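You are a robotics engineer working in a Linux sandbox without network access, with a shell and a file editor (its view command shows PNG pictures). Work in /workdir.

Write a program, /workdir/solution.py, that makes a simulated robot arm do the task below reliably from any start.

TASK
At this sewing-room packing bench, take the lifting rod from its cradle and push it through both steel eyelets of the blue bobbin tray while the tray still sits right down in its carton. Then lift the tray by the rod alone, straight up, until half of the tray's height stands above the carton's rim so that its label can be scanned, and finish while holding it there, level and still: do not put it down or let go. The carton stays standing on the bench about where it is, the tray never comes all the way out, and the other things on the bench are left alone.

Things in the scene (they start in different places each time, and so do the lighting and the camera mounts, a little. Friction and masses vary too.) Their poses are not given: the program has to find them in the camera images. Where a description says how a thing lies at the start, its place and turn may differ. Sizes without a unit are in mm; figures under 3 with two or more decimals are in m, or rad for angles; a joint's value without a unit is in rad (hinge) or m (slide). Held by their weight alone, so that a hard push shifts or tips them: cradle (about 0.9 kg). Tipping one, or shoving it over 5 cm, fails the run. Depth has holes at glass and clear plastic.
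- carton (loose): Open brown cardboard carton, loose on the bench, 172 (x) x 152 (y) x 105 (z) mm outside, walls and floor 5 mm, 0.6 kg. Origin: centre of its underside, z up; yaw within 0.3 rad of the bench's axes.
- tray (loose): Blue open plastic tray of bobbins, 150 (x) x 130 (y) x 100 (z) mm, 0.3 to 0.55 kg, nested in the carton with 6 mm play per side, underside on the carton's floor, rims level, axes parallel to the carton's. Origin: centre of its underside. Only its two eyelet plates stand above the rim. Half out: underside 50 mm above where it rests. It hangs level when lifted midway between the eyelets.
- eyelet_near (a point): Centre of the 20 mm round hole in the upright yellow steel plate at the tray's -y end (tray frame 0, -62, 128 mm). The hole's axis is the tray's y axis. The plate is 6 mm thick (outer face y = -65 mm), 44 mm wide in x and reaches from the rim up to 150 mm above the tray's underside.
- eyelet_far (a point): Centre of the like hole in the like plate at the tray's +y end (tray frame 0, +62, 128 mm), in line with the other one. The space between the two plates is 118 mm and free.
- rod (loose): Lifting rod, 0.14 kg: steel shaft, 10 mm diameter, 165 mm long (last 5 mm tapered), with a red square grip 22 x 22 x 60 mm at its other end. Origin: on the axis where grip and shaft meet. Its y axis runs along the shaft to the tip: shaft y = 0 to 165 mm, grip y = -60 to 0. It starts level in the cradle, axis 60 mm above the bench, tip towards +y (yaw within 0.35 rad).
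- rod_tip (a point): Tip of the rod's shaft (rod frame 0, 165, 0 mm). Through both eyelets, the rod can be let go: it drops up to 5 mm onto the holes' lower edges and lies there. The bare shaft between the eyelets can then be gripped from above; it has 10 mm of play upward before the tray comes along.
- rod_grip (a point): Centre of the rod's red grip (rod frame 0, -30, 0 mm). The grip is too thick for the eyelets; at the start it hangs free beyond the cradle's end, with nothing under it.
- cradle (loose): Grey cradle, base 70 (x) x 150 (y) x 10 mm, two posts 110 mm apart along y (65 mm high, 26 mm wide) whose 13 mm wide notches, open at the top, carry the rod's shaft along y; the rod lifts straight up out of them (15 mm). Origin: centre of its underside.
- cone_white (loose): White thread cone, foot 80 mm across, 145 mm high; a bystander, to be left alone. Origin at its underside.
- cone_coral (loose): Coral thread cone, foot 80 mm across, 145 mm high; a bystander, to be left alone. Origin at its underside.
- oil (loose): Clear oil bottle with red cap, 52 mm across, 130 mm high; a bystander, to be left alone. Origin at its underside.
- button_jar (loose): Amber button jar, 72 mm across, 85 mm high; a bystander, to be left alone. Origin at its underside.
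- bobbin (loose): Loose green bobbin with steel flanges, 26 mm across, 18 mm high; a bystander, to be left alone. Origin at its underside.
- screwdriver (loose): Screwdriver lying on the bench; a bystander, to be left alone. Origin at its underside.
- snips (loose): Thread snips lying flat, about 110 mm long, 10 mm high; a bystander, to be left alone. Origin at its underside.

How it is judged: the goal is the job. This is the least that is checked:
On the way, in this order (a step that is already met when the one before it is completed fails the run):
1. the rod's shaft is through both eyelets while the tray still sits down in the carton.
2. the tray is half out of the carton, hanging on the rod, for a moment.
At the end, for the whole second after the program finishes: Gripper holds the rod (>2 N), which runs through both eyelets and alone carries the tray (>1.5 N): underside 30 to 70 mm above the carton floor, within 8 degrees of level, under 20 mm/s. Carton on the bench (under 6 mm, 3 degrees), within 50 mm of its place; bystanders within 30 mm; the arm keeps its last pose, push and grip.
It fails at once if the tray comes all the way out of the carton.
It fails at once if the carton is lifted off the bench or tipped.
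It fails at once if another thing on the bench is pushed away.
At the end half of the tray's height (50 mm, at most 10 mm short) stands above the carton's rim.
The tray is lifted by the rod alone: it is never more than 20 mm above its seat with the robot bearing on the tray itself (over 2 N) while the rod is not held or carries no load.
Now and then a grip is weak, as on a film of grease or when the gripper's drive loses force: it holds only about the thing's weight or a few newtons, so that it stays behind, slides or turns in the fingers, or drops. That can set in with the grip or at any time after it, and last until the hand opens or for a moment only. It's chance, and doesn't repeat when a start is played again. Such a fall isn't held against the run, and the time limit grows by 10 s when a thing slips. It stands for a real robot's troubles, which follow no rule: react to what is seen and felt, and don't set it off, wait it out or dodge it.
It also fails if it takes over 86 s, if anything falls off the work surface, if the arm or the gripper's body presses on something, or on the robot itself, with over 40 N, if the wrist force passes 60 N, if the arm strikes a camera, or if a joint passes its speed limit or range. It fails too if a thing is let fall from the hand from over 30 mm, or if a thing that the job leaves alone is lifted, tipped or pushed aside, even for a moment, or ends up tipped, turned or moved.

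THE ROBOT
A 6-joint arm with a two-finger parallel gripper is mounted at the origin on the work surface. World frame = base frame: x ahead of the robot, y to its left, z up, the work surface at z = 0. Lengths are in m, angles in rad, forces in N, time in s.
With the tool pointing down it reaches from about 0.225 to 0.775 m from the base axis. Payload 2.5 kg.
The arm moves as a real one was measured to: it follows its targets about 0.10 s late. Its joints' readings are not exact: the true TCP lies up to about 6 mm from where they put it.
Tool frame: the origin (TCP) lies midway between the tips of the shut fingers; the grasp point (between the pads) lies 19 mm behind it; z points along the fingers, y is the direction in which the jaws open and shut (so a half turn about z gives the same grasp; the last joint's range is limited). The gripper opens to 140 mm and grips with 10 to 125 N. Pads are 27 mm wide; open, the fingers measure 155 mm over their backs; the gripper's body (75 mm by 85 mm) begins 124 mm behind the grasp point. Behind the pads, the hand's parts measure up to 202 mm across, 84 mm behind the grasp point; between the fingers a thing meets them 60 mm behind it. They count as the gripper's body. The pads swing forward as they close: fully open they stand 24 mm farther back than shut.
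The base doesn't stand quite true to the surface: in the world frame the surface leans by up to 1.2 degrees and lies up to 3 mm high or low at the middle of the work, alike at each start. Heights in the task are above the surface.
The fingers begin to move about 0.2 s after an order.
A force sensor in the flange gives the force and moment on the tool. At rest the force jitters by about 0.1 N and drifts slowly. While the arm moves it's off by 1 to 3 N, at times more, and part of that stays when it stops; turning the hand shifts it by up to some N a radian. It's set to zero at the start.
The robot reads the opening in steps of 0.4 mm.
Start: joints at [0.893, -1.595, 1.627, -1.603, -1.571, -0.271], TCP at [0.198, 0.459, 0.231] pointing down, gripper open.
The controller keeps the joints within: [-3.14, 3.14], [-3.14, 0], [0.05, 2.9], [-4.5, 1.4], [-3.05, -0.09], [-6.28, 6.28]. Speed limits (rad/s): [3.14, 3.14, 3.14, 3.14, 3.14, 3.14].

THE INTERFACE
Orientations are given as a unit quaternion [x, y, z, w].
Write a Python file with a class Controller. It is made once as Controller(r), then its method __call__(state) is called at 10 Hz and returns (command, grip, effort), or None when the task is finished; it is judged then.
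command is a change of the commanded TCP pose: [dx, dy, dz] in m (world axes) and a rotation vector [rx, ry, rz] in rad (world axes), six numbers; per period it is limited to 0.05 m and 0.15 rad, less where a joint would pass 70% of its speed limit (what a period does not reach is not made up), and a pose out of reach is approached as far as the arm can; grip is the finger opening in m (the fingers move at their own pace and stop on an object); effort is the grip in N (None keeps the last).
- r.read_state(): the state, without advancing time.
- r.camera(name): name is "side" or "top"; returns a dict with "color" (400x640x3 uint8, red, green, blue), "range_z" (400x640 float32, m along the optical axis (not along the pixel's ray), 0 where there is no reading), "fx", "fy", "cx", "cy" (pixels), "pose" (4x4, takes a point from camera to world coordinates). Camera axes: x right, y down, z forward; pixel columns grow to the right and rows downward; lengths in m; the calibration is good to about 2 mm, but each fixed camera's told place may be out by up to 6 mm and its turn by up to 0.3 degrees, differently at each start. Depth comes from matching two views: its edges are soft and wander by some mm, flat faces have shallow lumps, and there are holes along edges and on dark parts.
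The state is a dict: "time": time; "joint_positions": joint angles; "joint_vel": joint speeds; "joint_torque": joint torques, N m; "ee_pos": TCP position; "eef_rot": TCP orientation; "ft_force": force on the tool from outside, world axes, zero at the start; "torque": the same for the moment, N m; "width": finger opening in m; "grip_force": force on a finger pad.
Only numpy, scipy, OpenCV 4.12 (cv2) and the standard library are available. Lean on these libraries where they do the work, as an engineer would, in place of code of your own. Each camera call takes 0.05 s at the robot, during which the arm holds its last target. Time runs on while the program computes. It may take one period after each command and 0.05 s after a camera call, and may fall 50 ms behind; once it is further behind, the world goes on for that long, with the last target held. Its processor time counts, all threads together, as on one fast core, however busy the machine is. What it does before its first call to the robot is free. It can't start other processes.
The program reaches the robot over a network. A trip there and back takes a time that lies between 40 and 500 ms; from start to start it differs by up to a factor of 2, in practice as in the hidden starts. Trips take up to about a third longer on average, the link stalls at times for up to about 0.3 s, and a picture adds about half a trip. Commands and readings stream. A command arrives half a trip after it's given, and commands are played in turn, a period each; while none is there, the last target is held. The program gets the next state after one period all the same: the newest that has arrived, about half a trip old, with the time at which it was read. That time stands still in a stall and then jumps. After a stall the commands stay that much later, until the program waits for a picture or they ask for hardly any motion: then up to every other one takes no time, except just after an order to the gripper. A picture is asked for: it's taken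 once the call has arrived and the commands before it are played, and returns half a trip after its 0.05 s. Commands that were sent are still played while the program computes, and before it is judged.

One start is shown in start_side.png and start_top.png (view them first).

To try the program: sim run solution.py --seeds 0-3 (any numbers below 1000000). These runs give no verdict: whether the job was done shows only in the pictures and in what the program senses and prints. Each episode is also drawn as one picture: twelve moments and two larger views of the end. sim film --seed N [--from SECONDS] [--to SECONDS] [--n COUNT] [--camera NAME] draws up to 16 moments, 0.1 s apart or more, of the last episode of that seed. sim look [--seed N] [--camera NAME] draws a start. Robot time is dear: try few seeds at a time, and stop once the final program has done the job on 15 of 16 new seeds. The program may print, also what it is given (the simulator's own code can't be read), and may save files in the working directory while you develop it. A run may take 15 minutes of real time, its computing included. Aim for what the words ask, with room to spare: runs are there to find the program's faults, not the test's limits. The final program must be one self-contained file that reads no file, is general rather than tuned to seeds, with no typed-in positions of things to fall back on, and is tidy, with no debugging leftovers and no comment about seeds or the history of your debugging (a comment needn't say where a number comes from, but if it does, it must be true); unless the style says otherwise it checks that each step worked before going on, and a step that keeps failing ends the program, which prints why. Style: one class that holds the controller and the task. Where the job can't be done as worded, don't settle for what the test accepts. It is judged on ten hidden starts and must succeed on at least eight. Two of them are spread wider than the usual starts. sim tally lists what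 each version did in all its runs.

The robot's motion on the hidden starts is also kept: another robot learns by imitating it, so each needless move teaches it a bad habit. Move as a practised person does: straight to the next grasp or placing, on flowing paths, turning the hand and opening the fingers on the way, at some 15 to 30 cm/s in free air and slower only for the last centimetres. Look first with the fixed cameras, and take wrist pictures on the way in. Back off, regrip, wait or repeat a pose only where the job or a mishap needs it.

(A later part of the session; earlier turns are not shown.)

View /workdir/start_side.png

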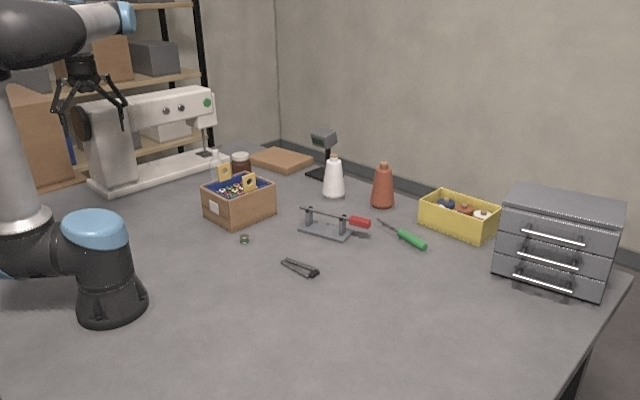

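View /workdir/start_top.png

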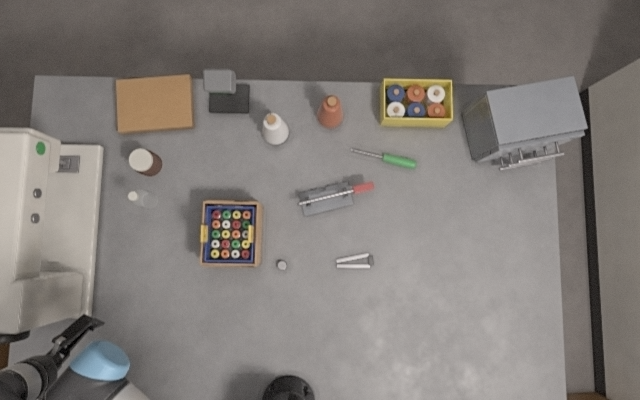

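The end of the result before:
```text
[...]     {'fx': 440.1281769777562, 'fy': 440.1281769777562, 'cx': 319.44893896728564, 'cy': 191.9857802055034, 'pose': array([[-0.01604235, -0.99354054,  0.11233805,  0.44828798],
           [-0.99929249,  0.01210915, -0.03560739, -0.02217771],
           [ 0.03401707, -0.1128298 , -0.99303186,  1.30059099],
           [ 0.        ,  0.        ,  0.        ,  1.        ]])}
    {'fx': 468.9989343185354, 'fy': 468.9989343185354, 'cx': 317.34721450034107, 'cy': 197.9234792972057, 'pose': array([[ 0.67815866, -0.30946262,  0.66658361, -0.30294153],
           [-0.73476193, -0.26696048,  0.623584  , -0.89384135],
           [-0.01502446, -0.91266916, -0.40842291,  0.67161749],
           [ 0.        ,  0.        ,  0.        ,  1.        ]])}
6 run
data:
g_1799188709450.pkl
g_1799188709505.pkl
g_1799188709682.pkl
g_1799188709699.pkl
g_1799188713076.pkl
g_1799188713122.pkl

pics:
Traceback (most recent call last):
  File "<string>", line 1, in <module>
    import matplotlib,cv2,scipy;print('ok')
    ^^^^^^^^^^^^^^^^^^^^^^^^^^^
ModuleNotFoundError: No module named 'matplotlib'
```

```bash
cd /workdir; cd data; mv g_1799188709505.pkl s0.pkl; mv g_1799188709682.pkl s1.pkl; mv g_1799188709699.pkl s2.pkl; mv g_1799188709450.pkl s3.pkl; mv g_1799188713122.pkl s4.pkl; mv g_1799188713076.pkl s5.pkl; cd ..
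cat > v.py <<'E'
import pickle,numpy as np,cv2
def cloud(c):
    z=c['range_z'];v,u=np.mgrid[:400,:640]
    P=np.stack([(u-c['cx'])/c['fx']*z,(v-c['cy'])/c['fy']*z,z],-1)
    return P@c['pose'][:3,:3].T+c['pose'][:3,3]
if __name__=='__main__':
  D=[pickle.load(open(f'data/s{i}.pkl','rb')) for i in range(6)]
  for n in('top0','side0'):
    cv2.imwrite(f'pics/all_{n}.png',np.vstack([np.hstack([D[2*j+i][n]['color'] for i in range(2)]) for j in range(3)])[...,::-1])
  rows=[]
  for n,(x,y) in(('top0',(185,165)),('side0',(185,145))):
    c=D[0][n];P=cloud(c)
    h=cv2.applyColorMap(np.clip((P[...,2]+.02)/.2*255,0,255).astype('u1'),cv2.COLORMAP_TURBO);h[c['range_z']==0]=0
    rows.append(np.hstack([cv2.resize(a[y:y+115,x:x+200],None,fx=5,fy=5,interpolation=0) for a in(c['color'][...,::-1],h)]))
  cv2.imwrite('pics/z.png',np.vstack(rows))
E
python3 v.py
```

View /workdir/pics/z.png

View /workdir/pics/all_top0.png

View /workdir/pics/all_side0.png

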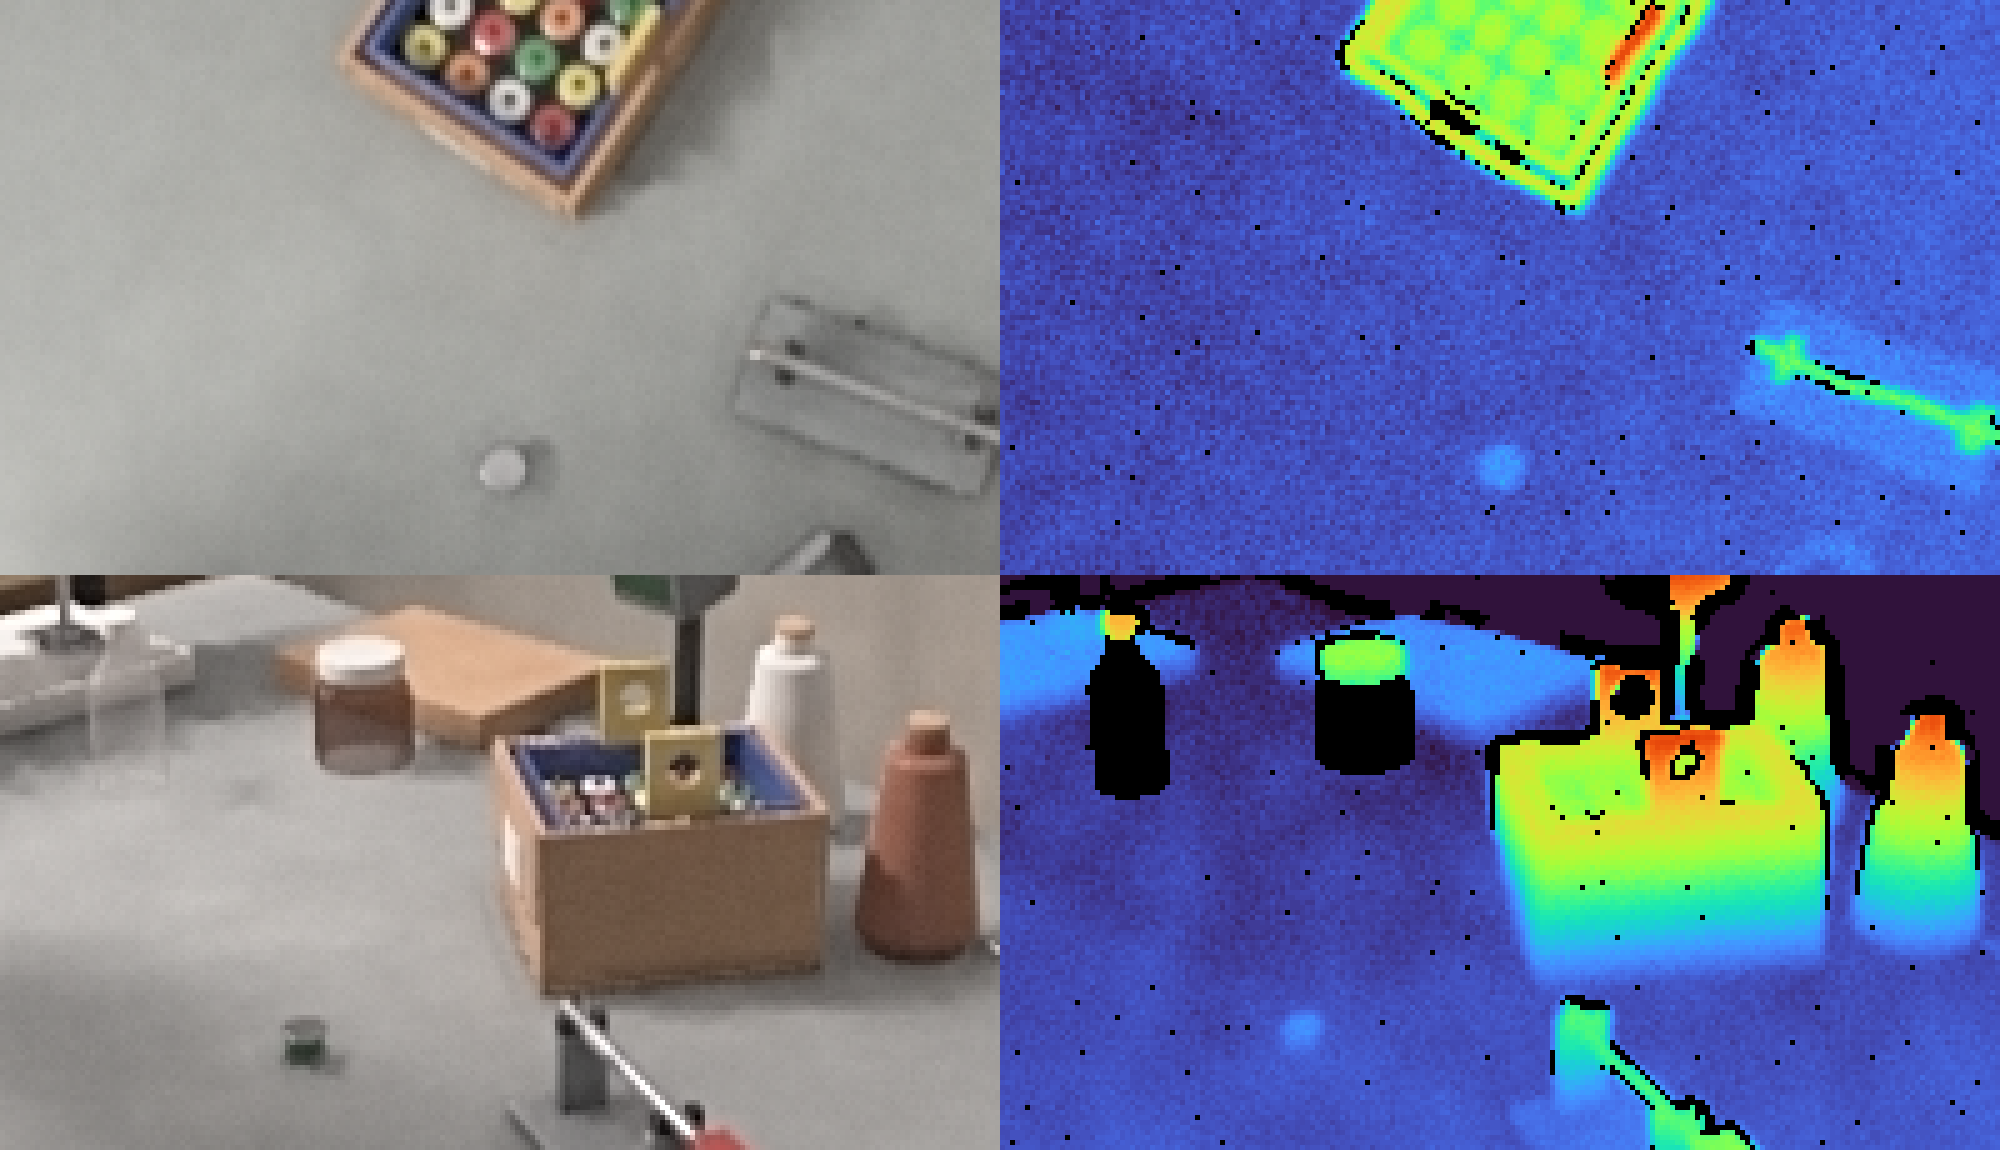

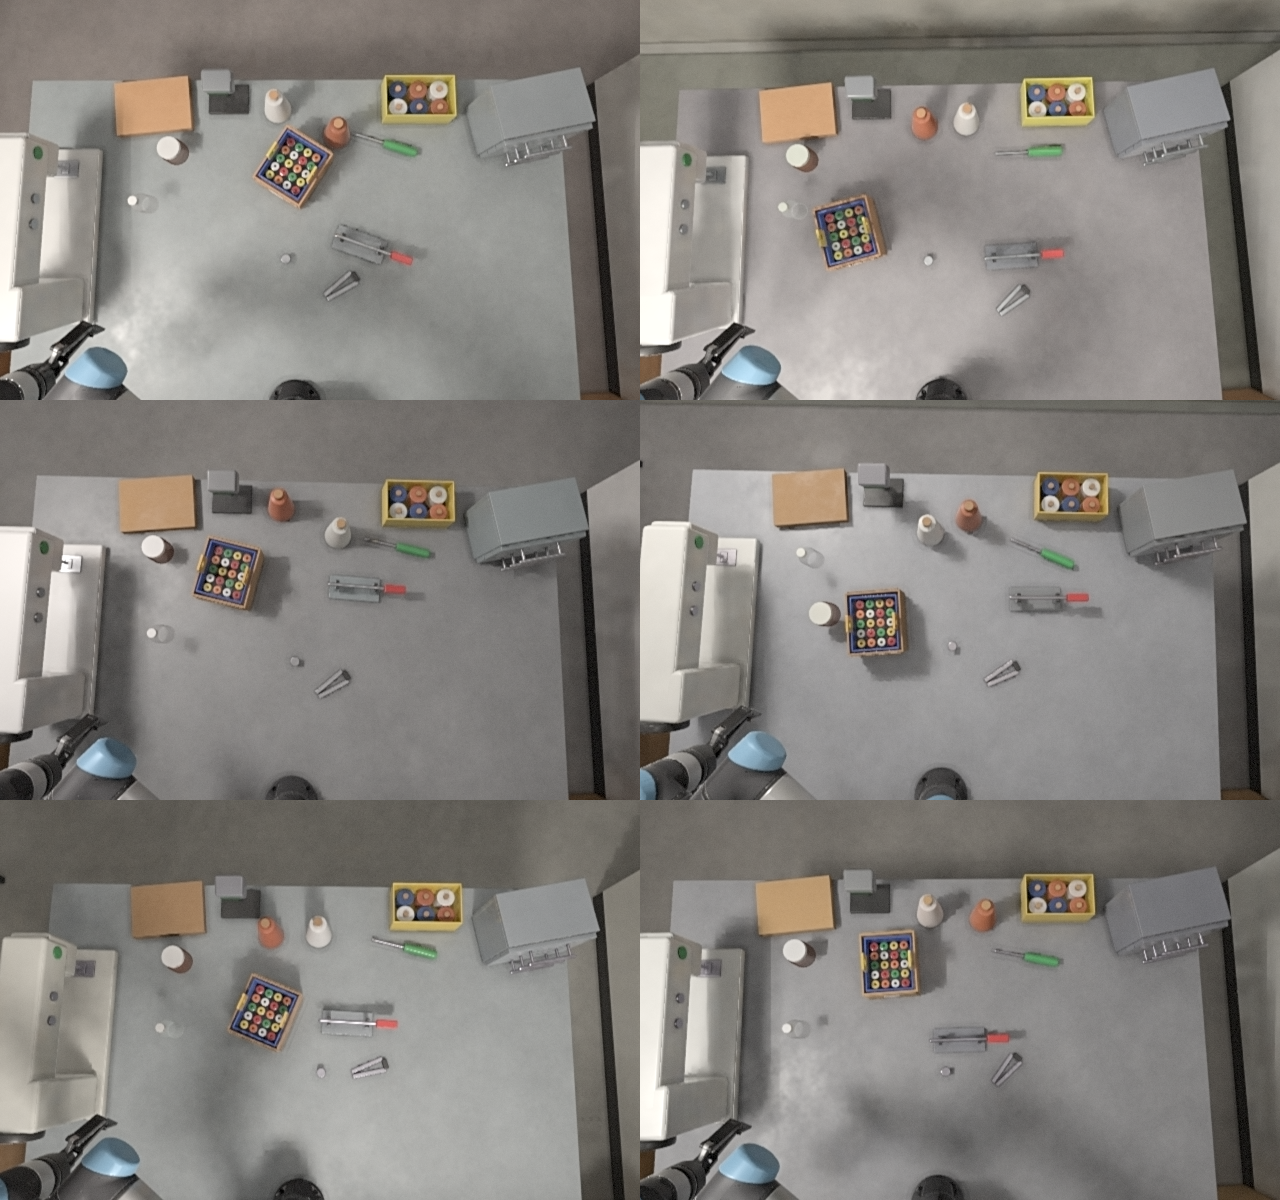

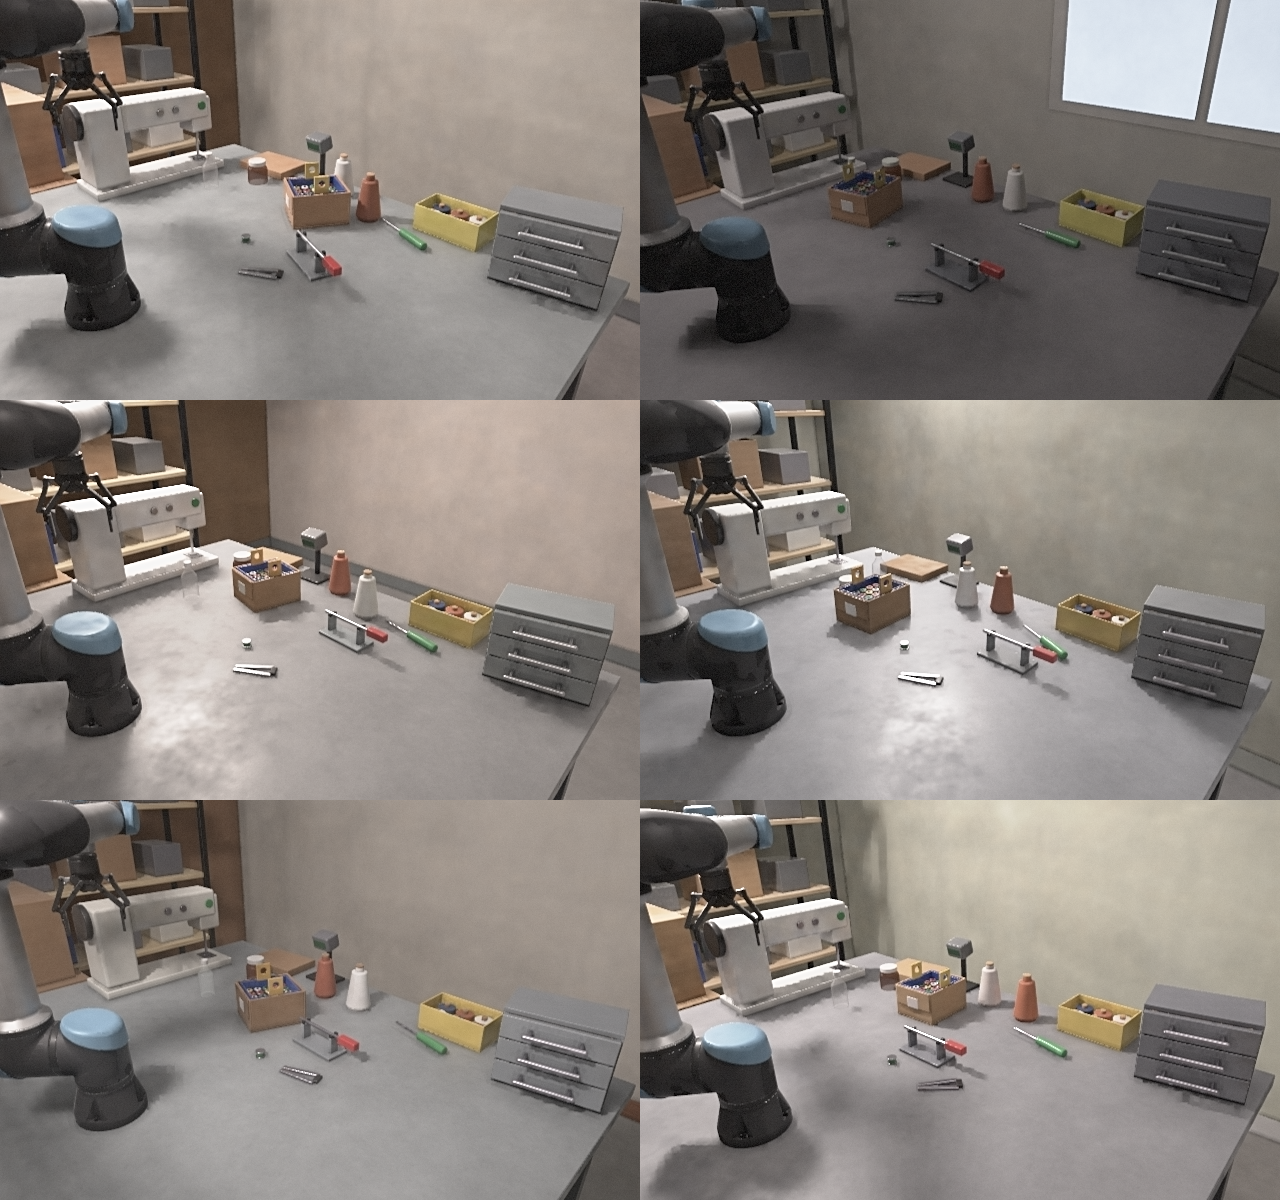

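```bash
cd /workdir; cat > v2.py <<'E'
from v import *
np.set_printoptions(precision=4,suppress=True)
D=[pickle.load(open(f'data/s{i}.pkl','rb')) for i in range(6)]
for d in D:
  for n in('top0','top1','side0'):
    P=cloud(d[n]).reshape(-1,3);P=P[(P[:,0]>.2)&(P[:,0]<.8)&(abs(P[:,1])<.5)&(abs(P[:,2])<.03)]
    A=np.c_[P[:,0]-.5,P[:,1],np.ones(len(P))];k=np.ones(len(P),bool)
    for t in(.02,.01,.006,.005,.005):
        w=np.linalg.lstsq(A[k],P[k,2],rcond=None)[0];e=P[:,2]-A@w;k=abs(e)<t
    print(n,w,e[k].std().round(4),end=' | ')
  print()
T=[(293,167),(208,232),(228,173),(235,222),(265,212),(248,164)]
S=[(316,190),(226,190),(266,175),(232,195),(270,190),(292,185)]
for nm,n,C in(('a','top0',T),('b','side0',S)):
  im=[cv2.resize(d[n]['color'][y-46:y+46,x-46:x+46,::-1],None,fx=7,fy=7,interpolation=0) for d,(x,y) in zip(D,C)]
  cv2.imwrite(f'pics/{nm}.png',np.vstack([np.hstack(im[:3]),np.hstack(im[3:])]))
E
python3 v2.py
```

View /workdir/pics/a.png

View /workdir/pics/b.png

```text
top0 [-0.0048 -0.0163 -0.0008] 0.0023 | top1 [-0.0049 -0.0163 -0.0008] 0.0023 | side0 [-0.0089 -0.0143 -0.0034] 0.0018 | 
top0 [-0.0064 -0.0126 -0.0048] 0.0024 | top1 [-0.0069 -0.0126 -0.0047] 0.0024 | side0 [-0.0062 -0.0182 -0.0072] 0.0018 | 
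top0 [-0.0003 -0.0171 -0.0014] 0.0024 | top1 [-0.0008 -0.0171 -0.0014] 0.0024 | side0 [ 0.0019 -0.015   0.0027] 0.0018 | 
top0 [-0.005  -0.0213  0.0002] 0.0023 | top1 [-0.0048 -0.0211  0.0003] 0.0024 | side0 [-0.0029 -0.0221 -0.0056] 0.0018 | 
top0 [-0.0058 -0.018  -0.0079] 0.0024 | top1 [-0.0061 -0.0179 -0.008 ] 0.0024 | side0 [-0.006  -0.0142 -0.0044] 0.0018 | 
top0 [-0.0044 -0.0173 -0.0032] 0.0023 | top1 [-0.0045 -0.0174 -0.0033] 0.0023 | side0 [-0.0016 -0.0143  0.0033] 0.0018 |
```

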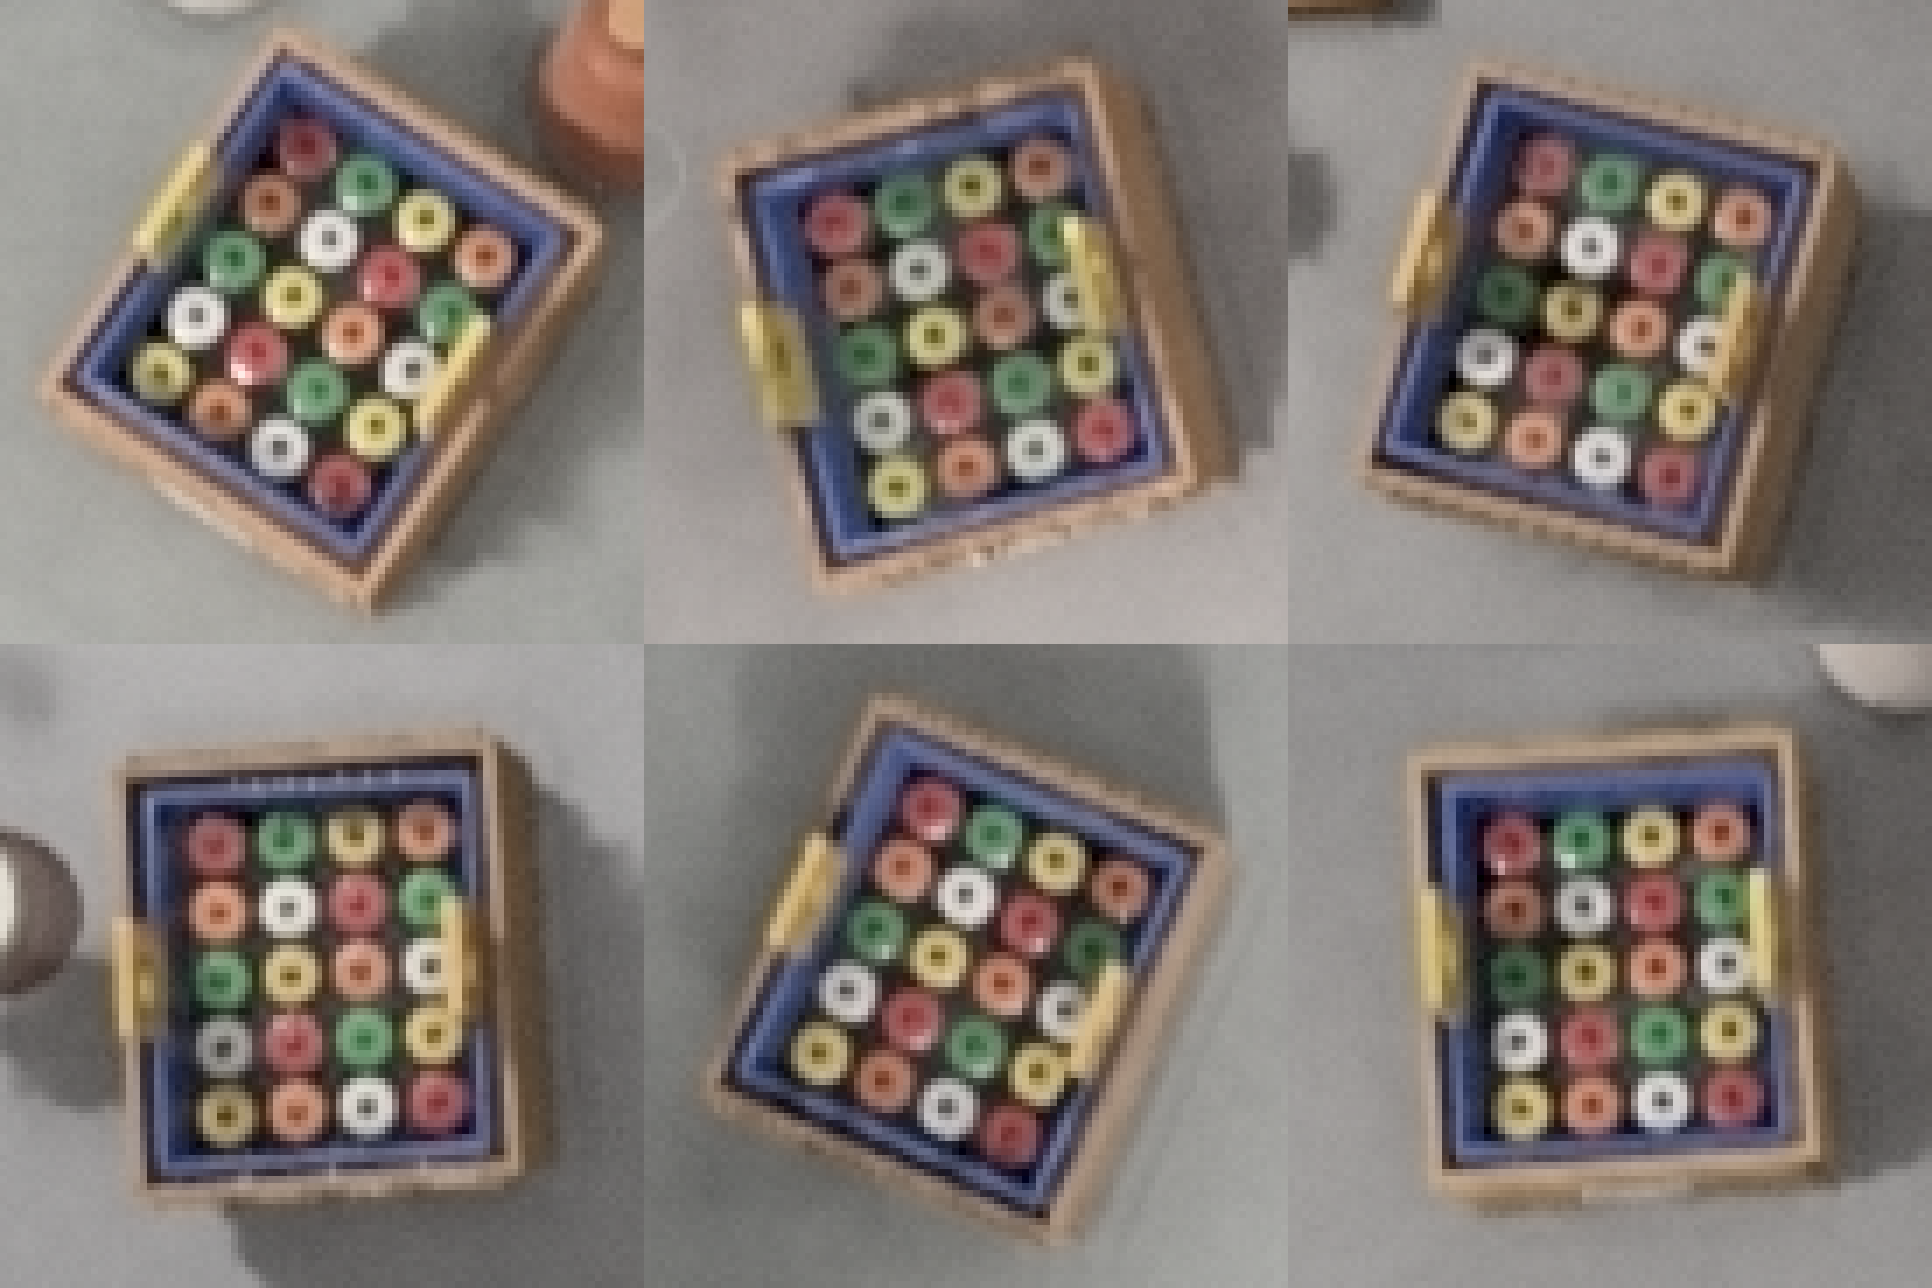

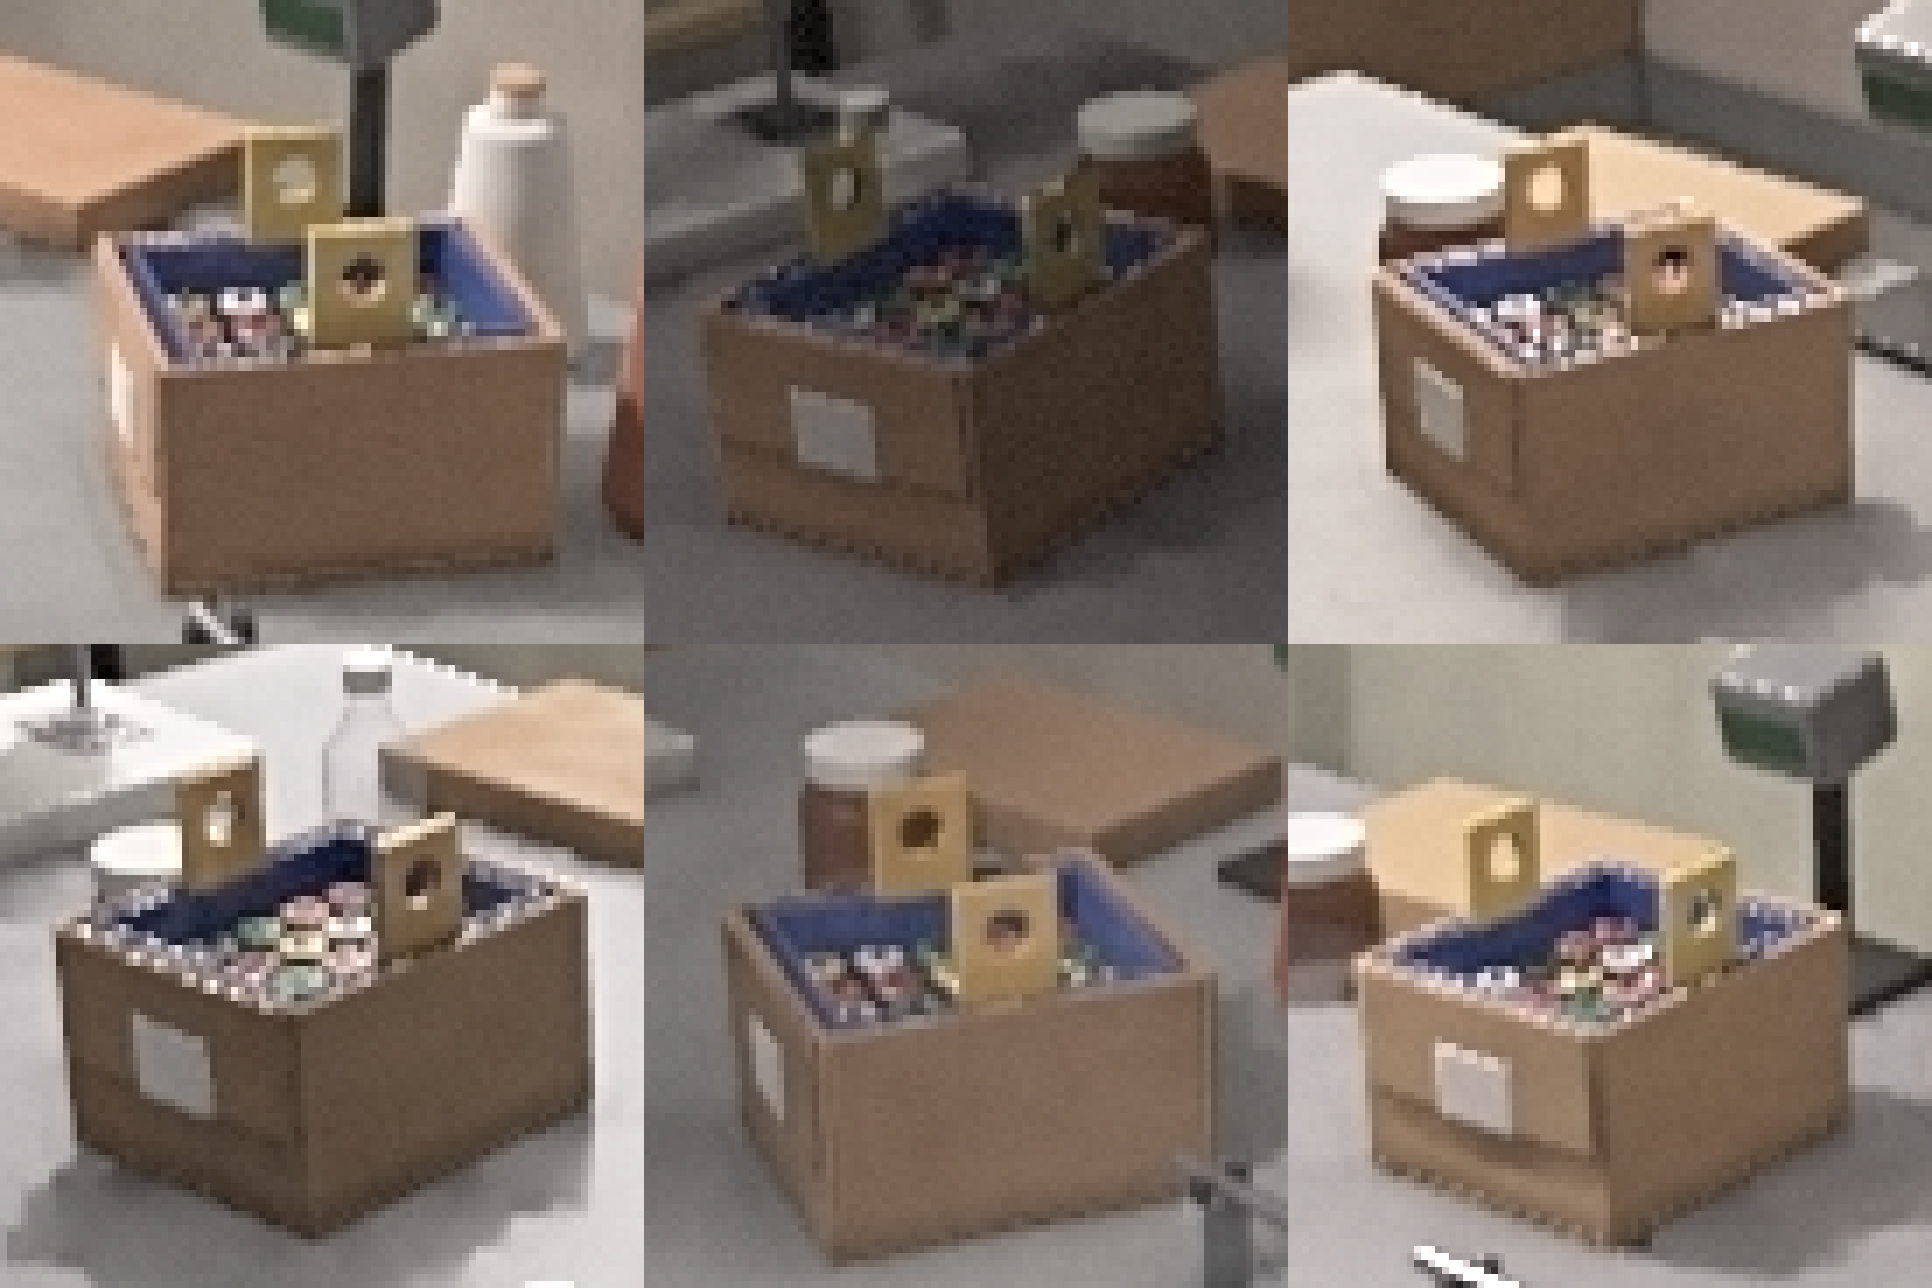

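```bash
cd /workdir; cat > v3.py <<'E'
from v import *
D=[pickle.load(open(f'data/s{i}.pkl','rb')) for i in range(6)]
T=[(373,248),(383,255),(367,188),(409,198),(360,222),(330,239)]
S=[(318,254),(327,261),(356,226),(378,246),(330,235),(296,241)]
for nm,n,C in(('a','top0',T),('b','side0',S)):
  im=[]
  for d,(x,y) in zip(D,C):
    c=d[n];P=cloud(c)
    h=cv2.applyColorMap(np.clip((P[...,2]+.02)/.11*255,0,255).astype('u1'),cv2.COLORMAP_TURBO);h[c['range_z']==0]=0
    im.append(np.vstack([cv2.resize(a[y-26:y+26,x-46:x+46],None,fx=7,fy=7,interpolation=0) for a in(c['color'][...,::-1],h)]))
  cv2.imwrite(f'pics/{nm}.png',np.vstack([np.hstack(im[:3]),np.hstack(im[3:])]))
E
python3 v3.py
```

View /workdir/pics/a.png

View /workdir/pics/b.png

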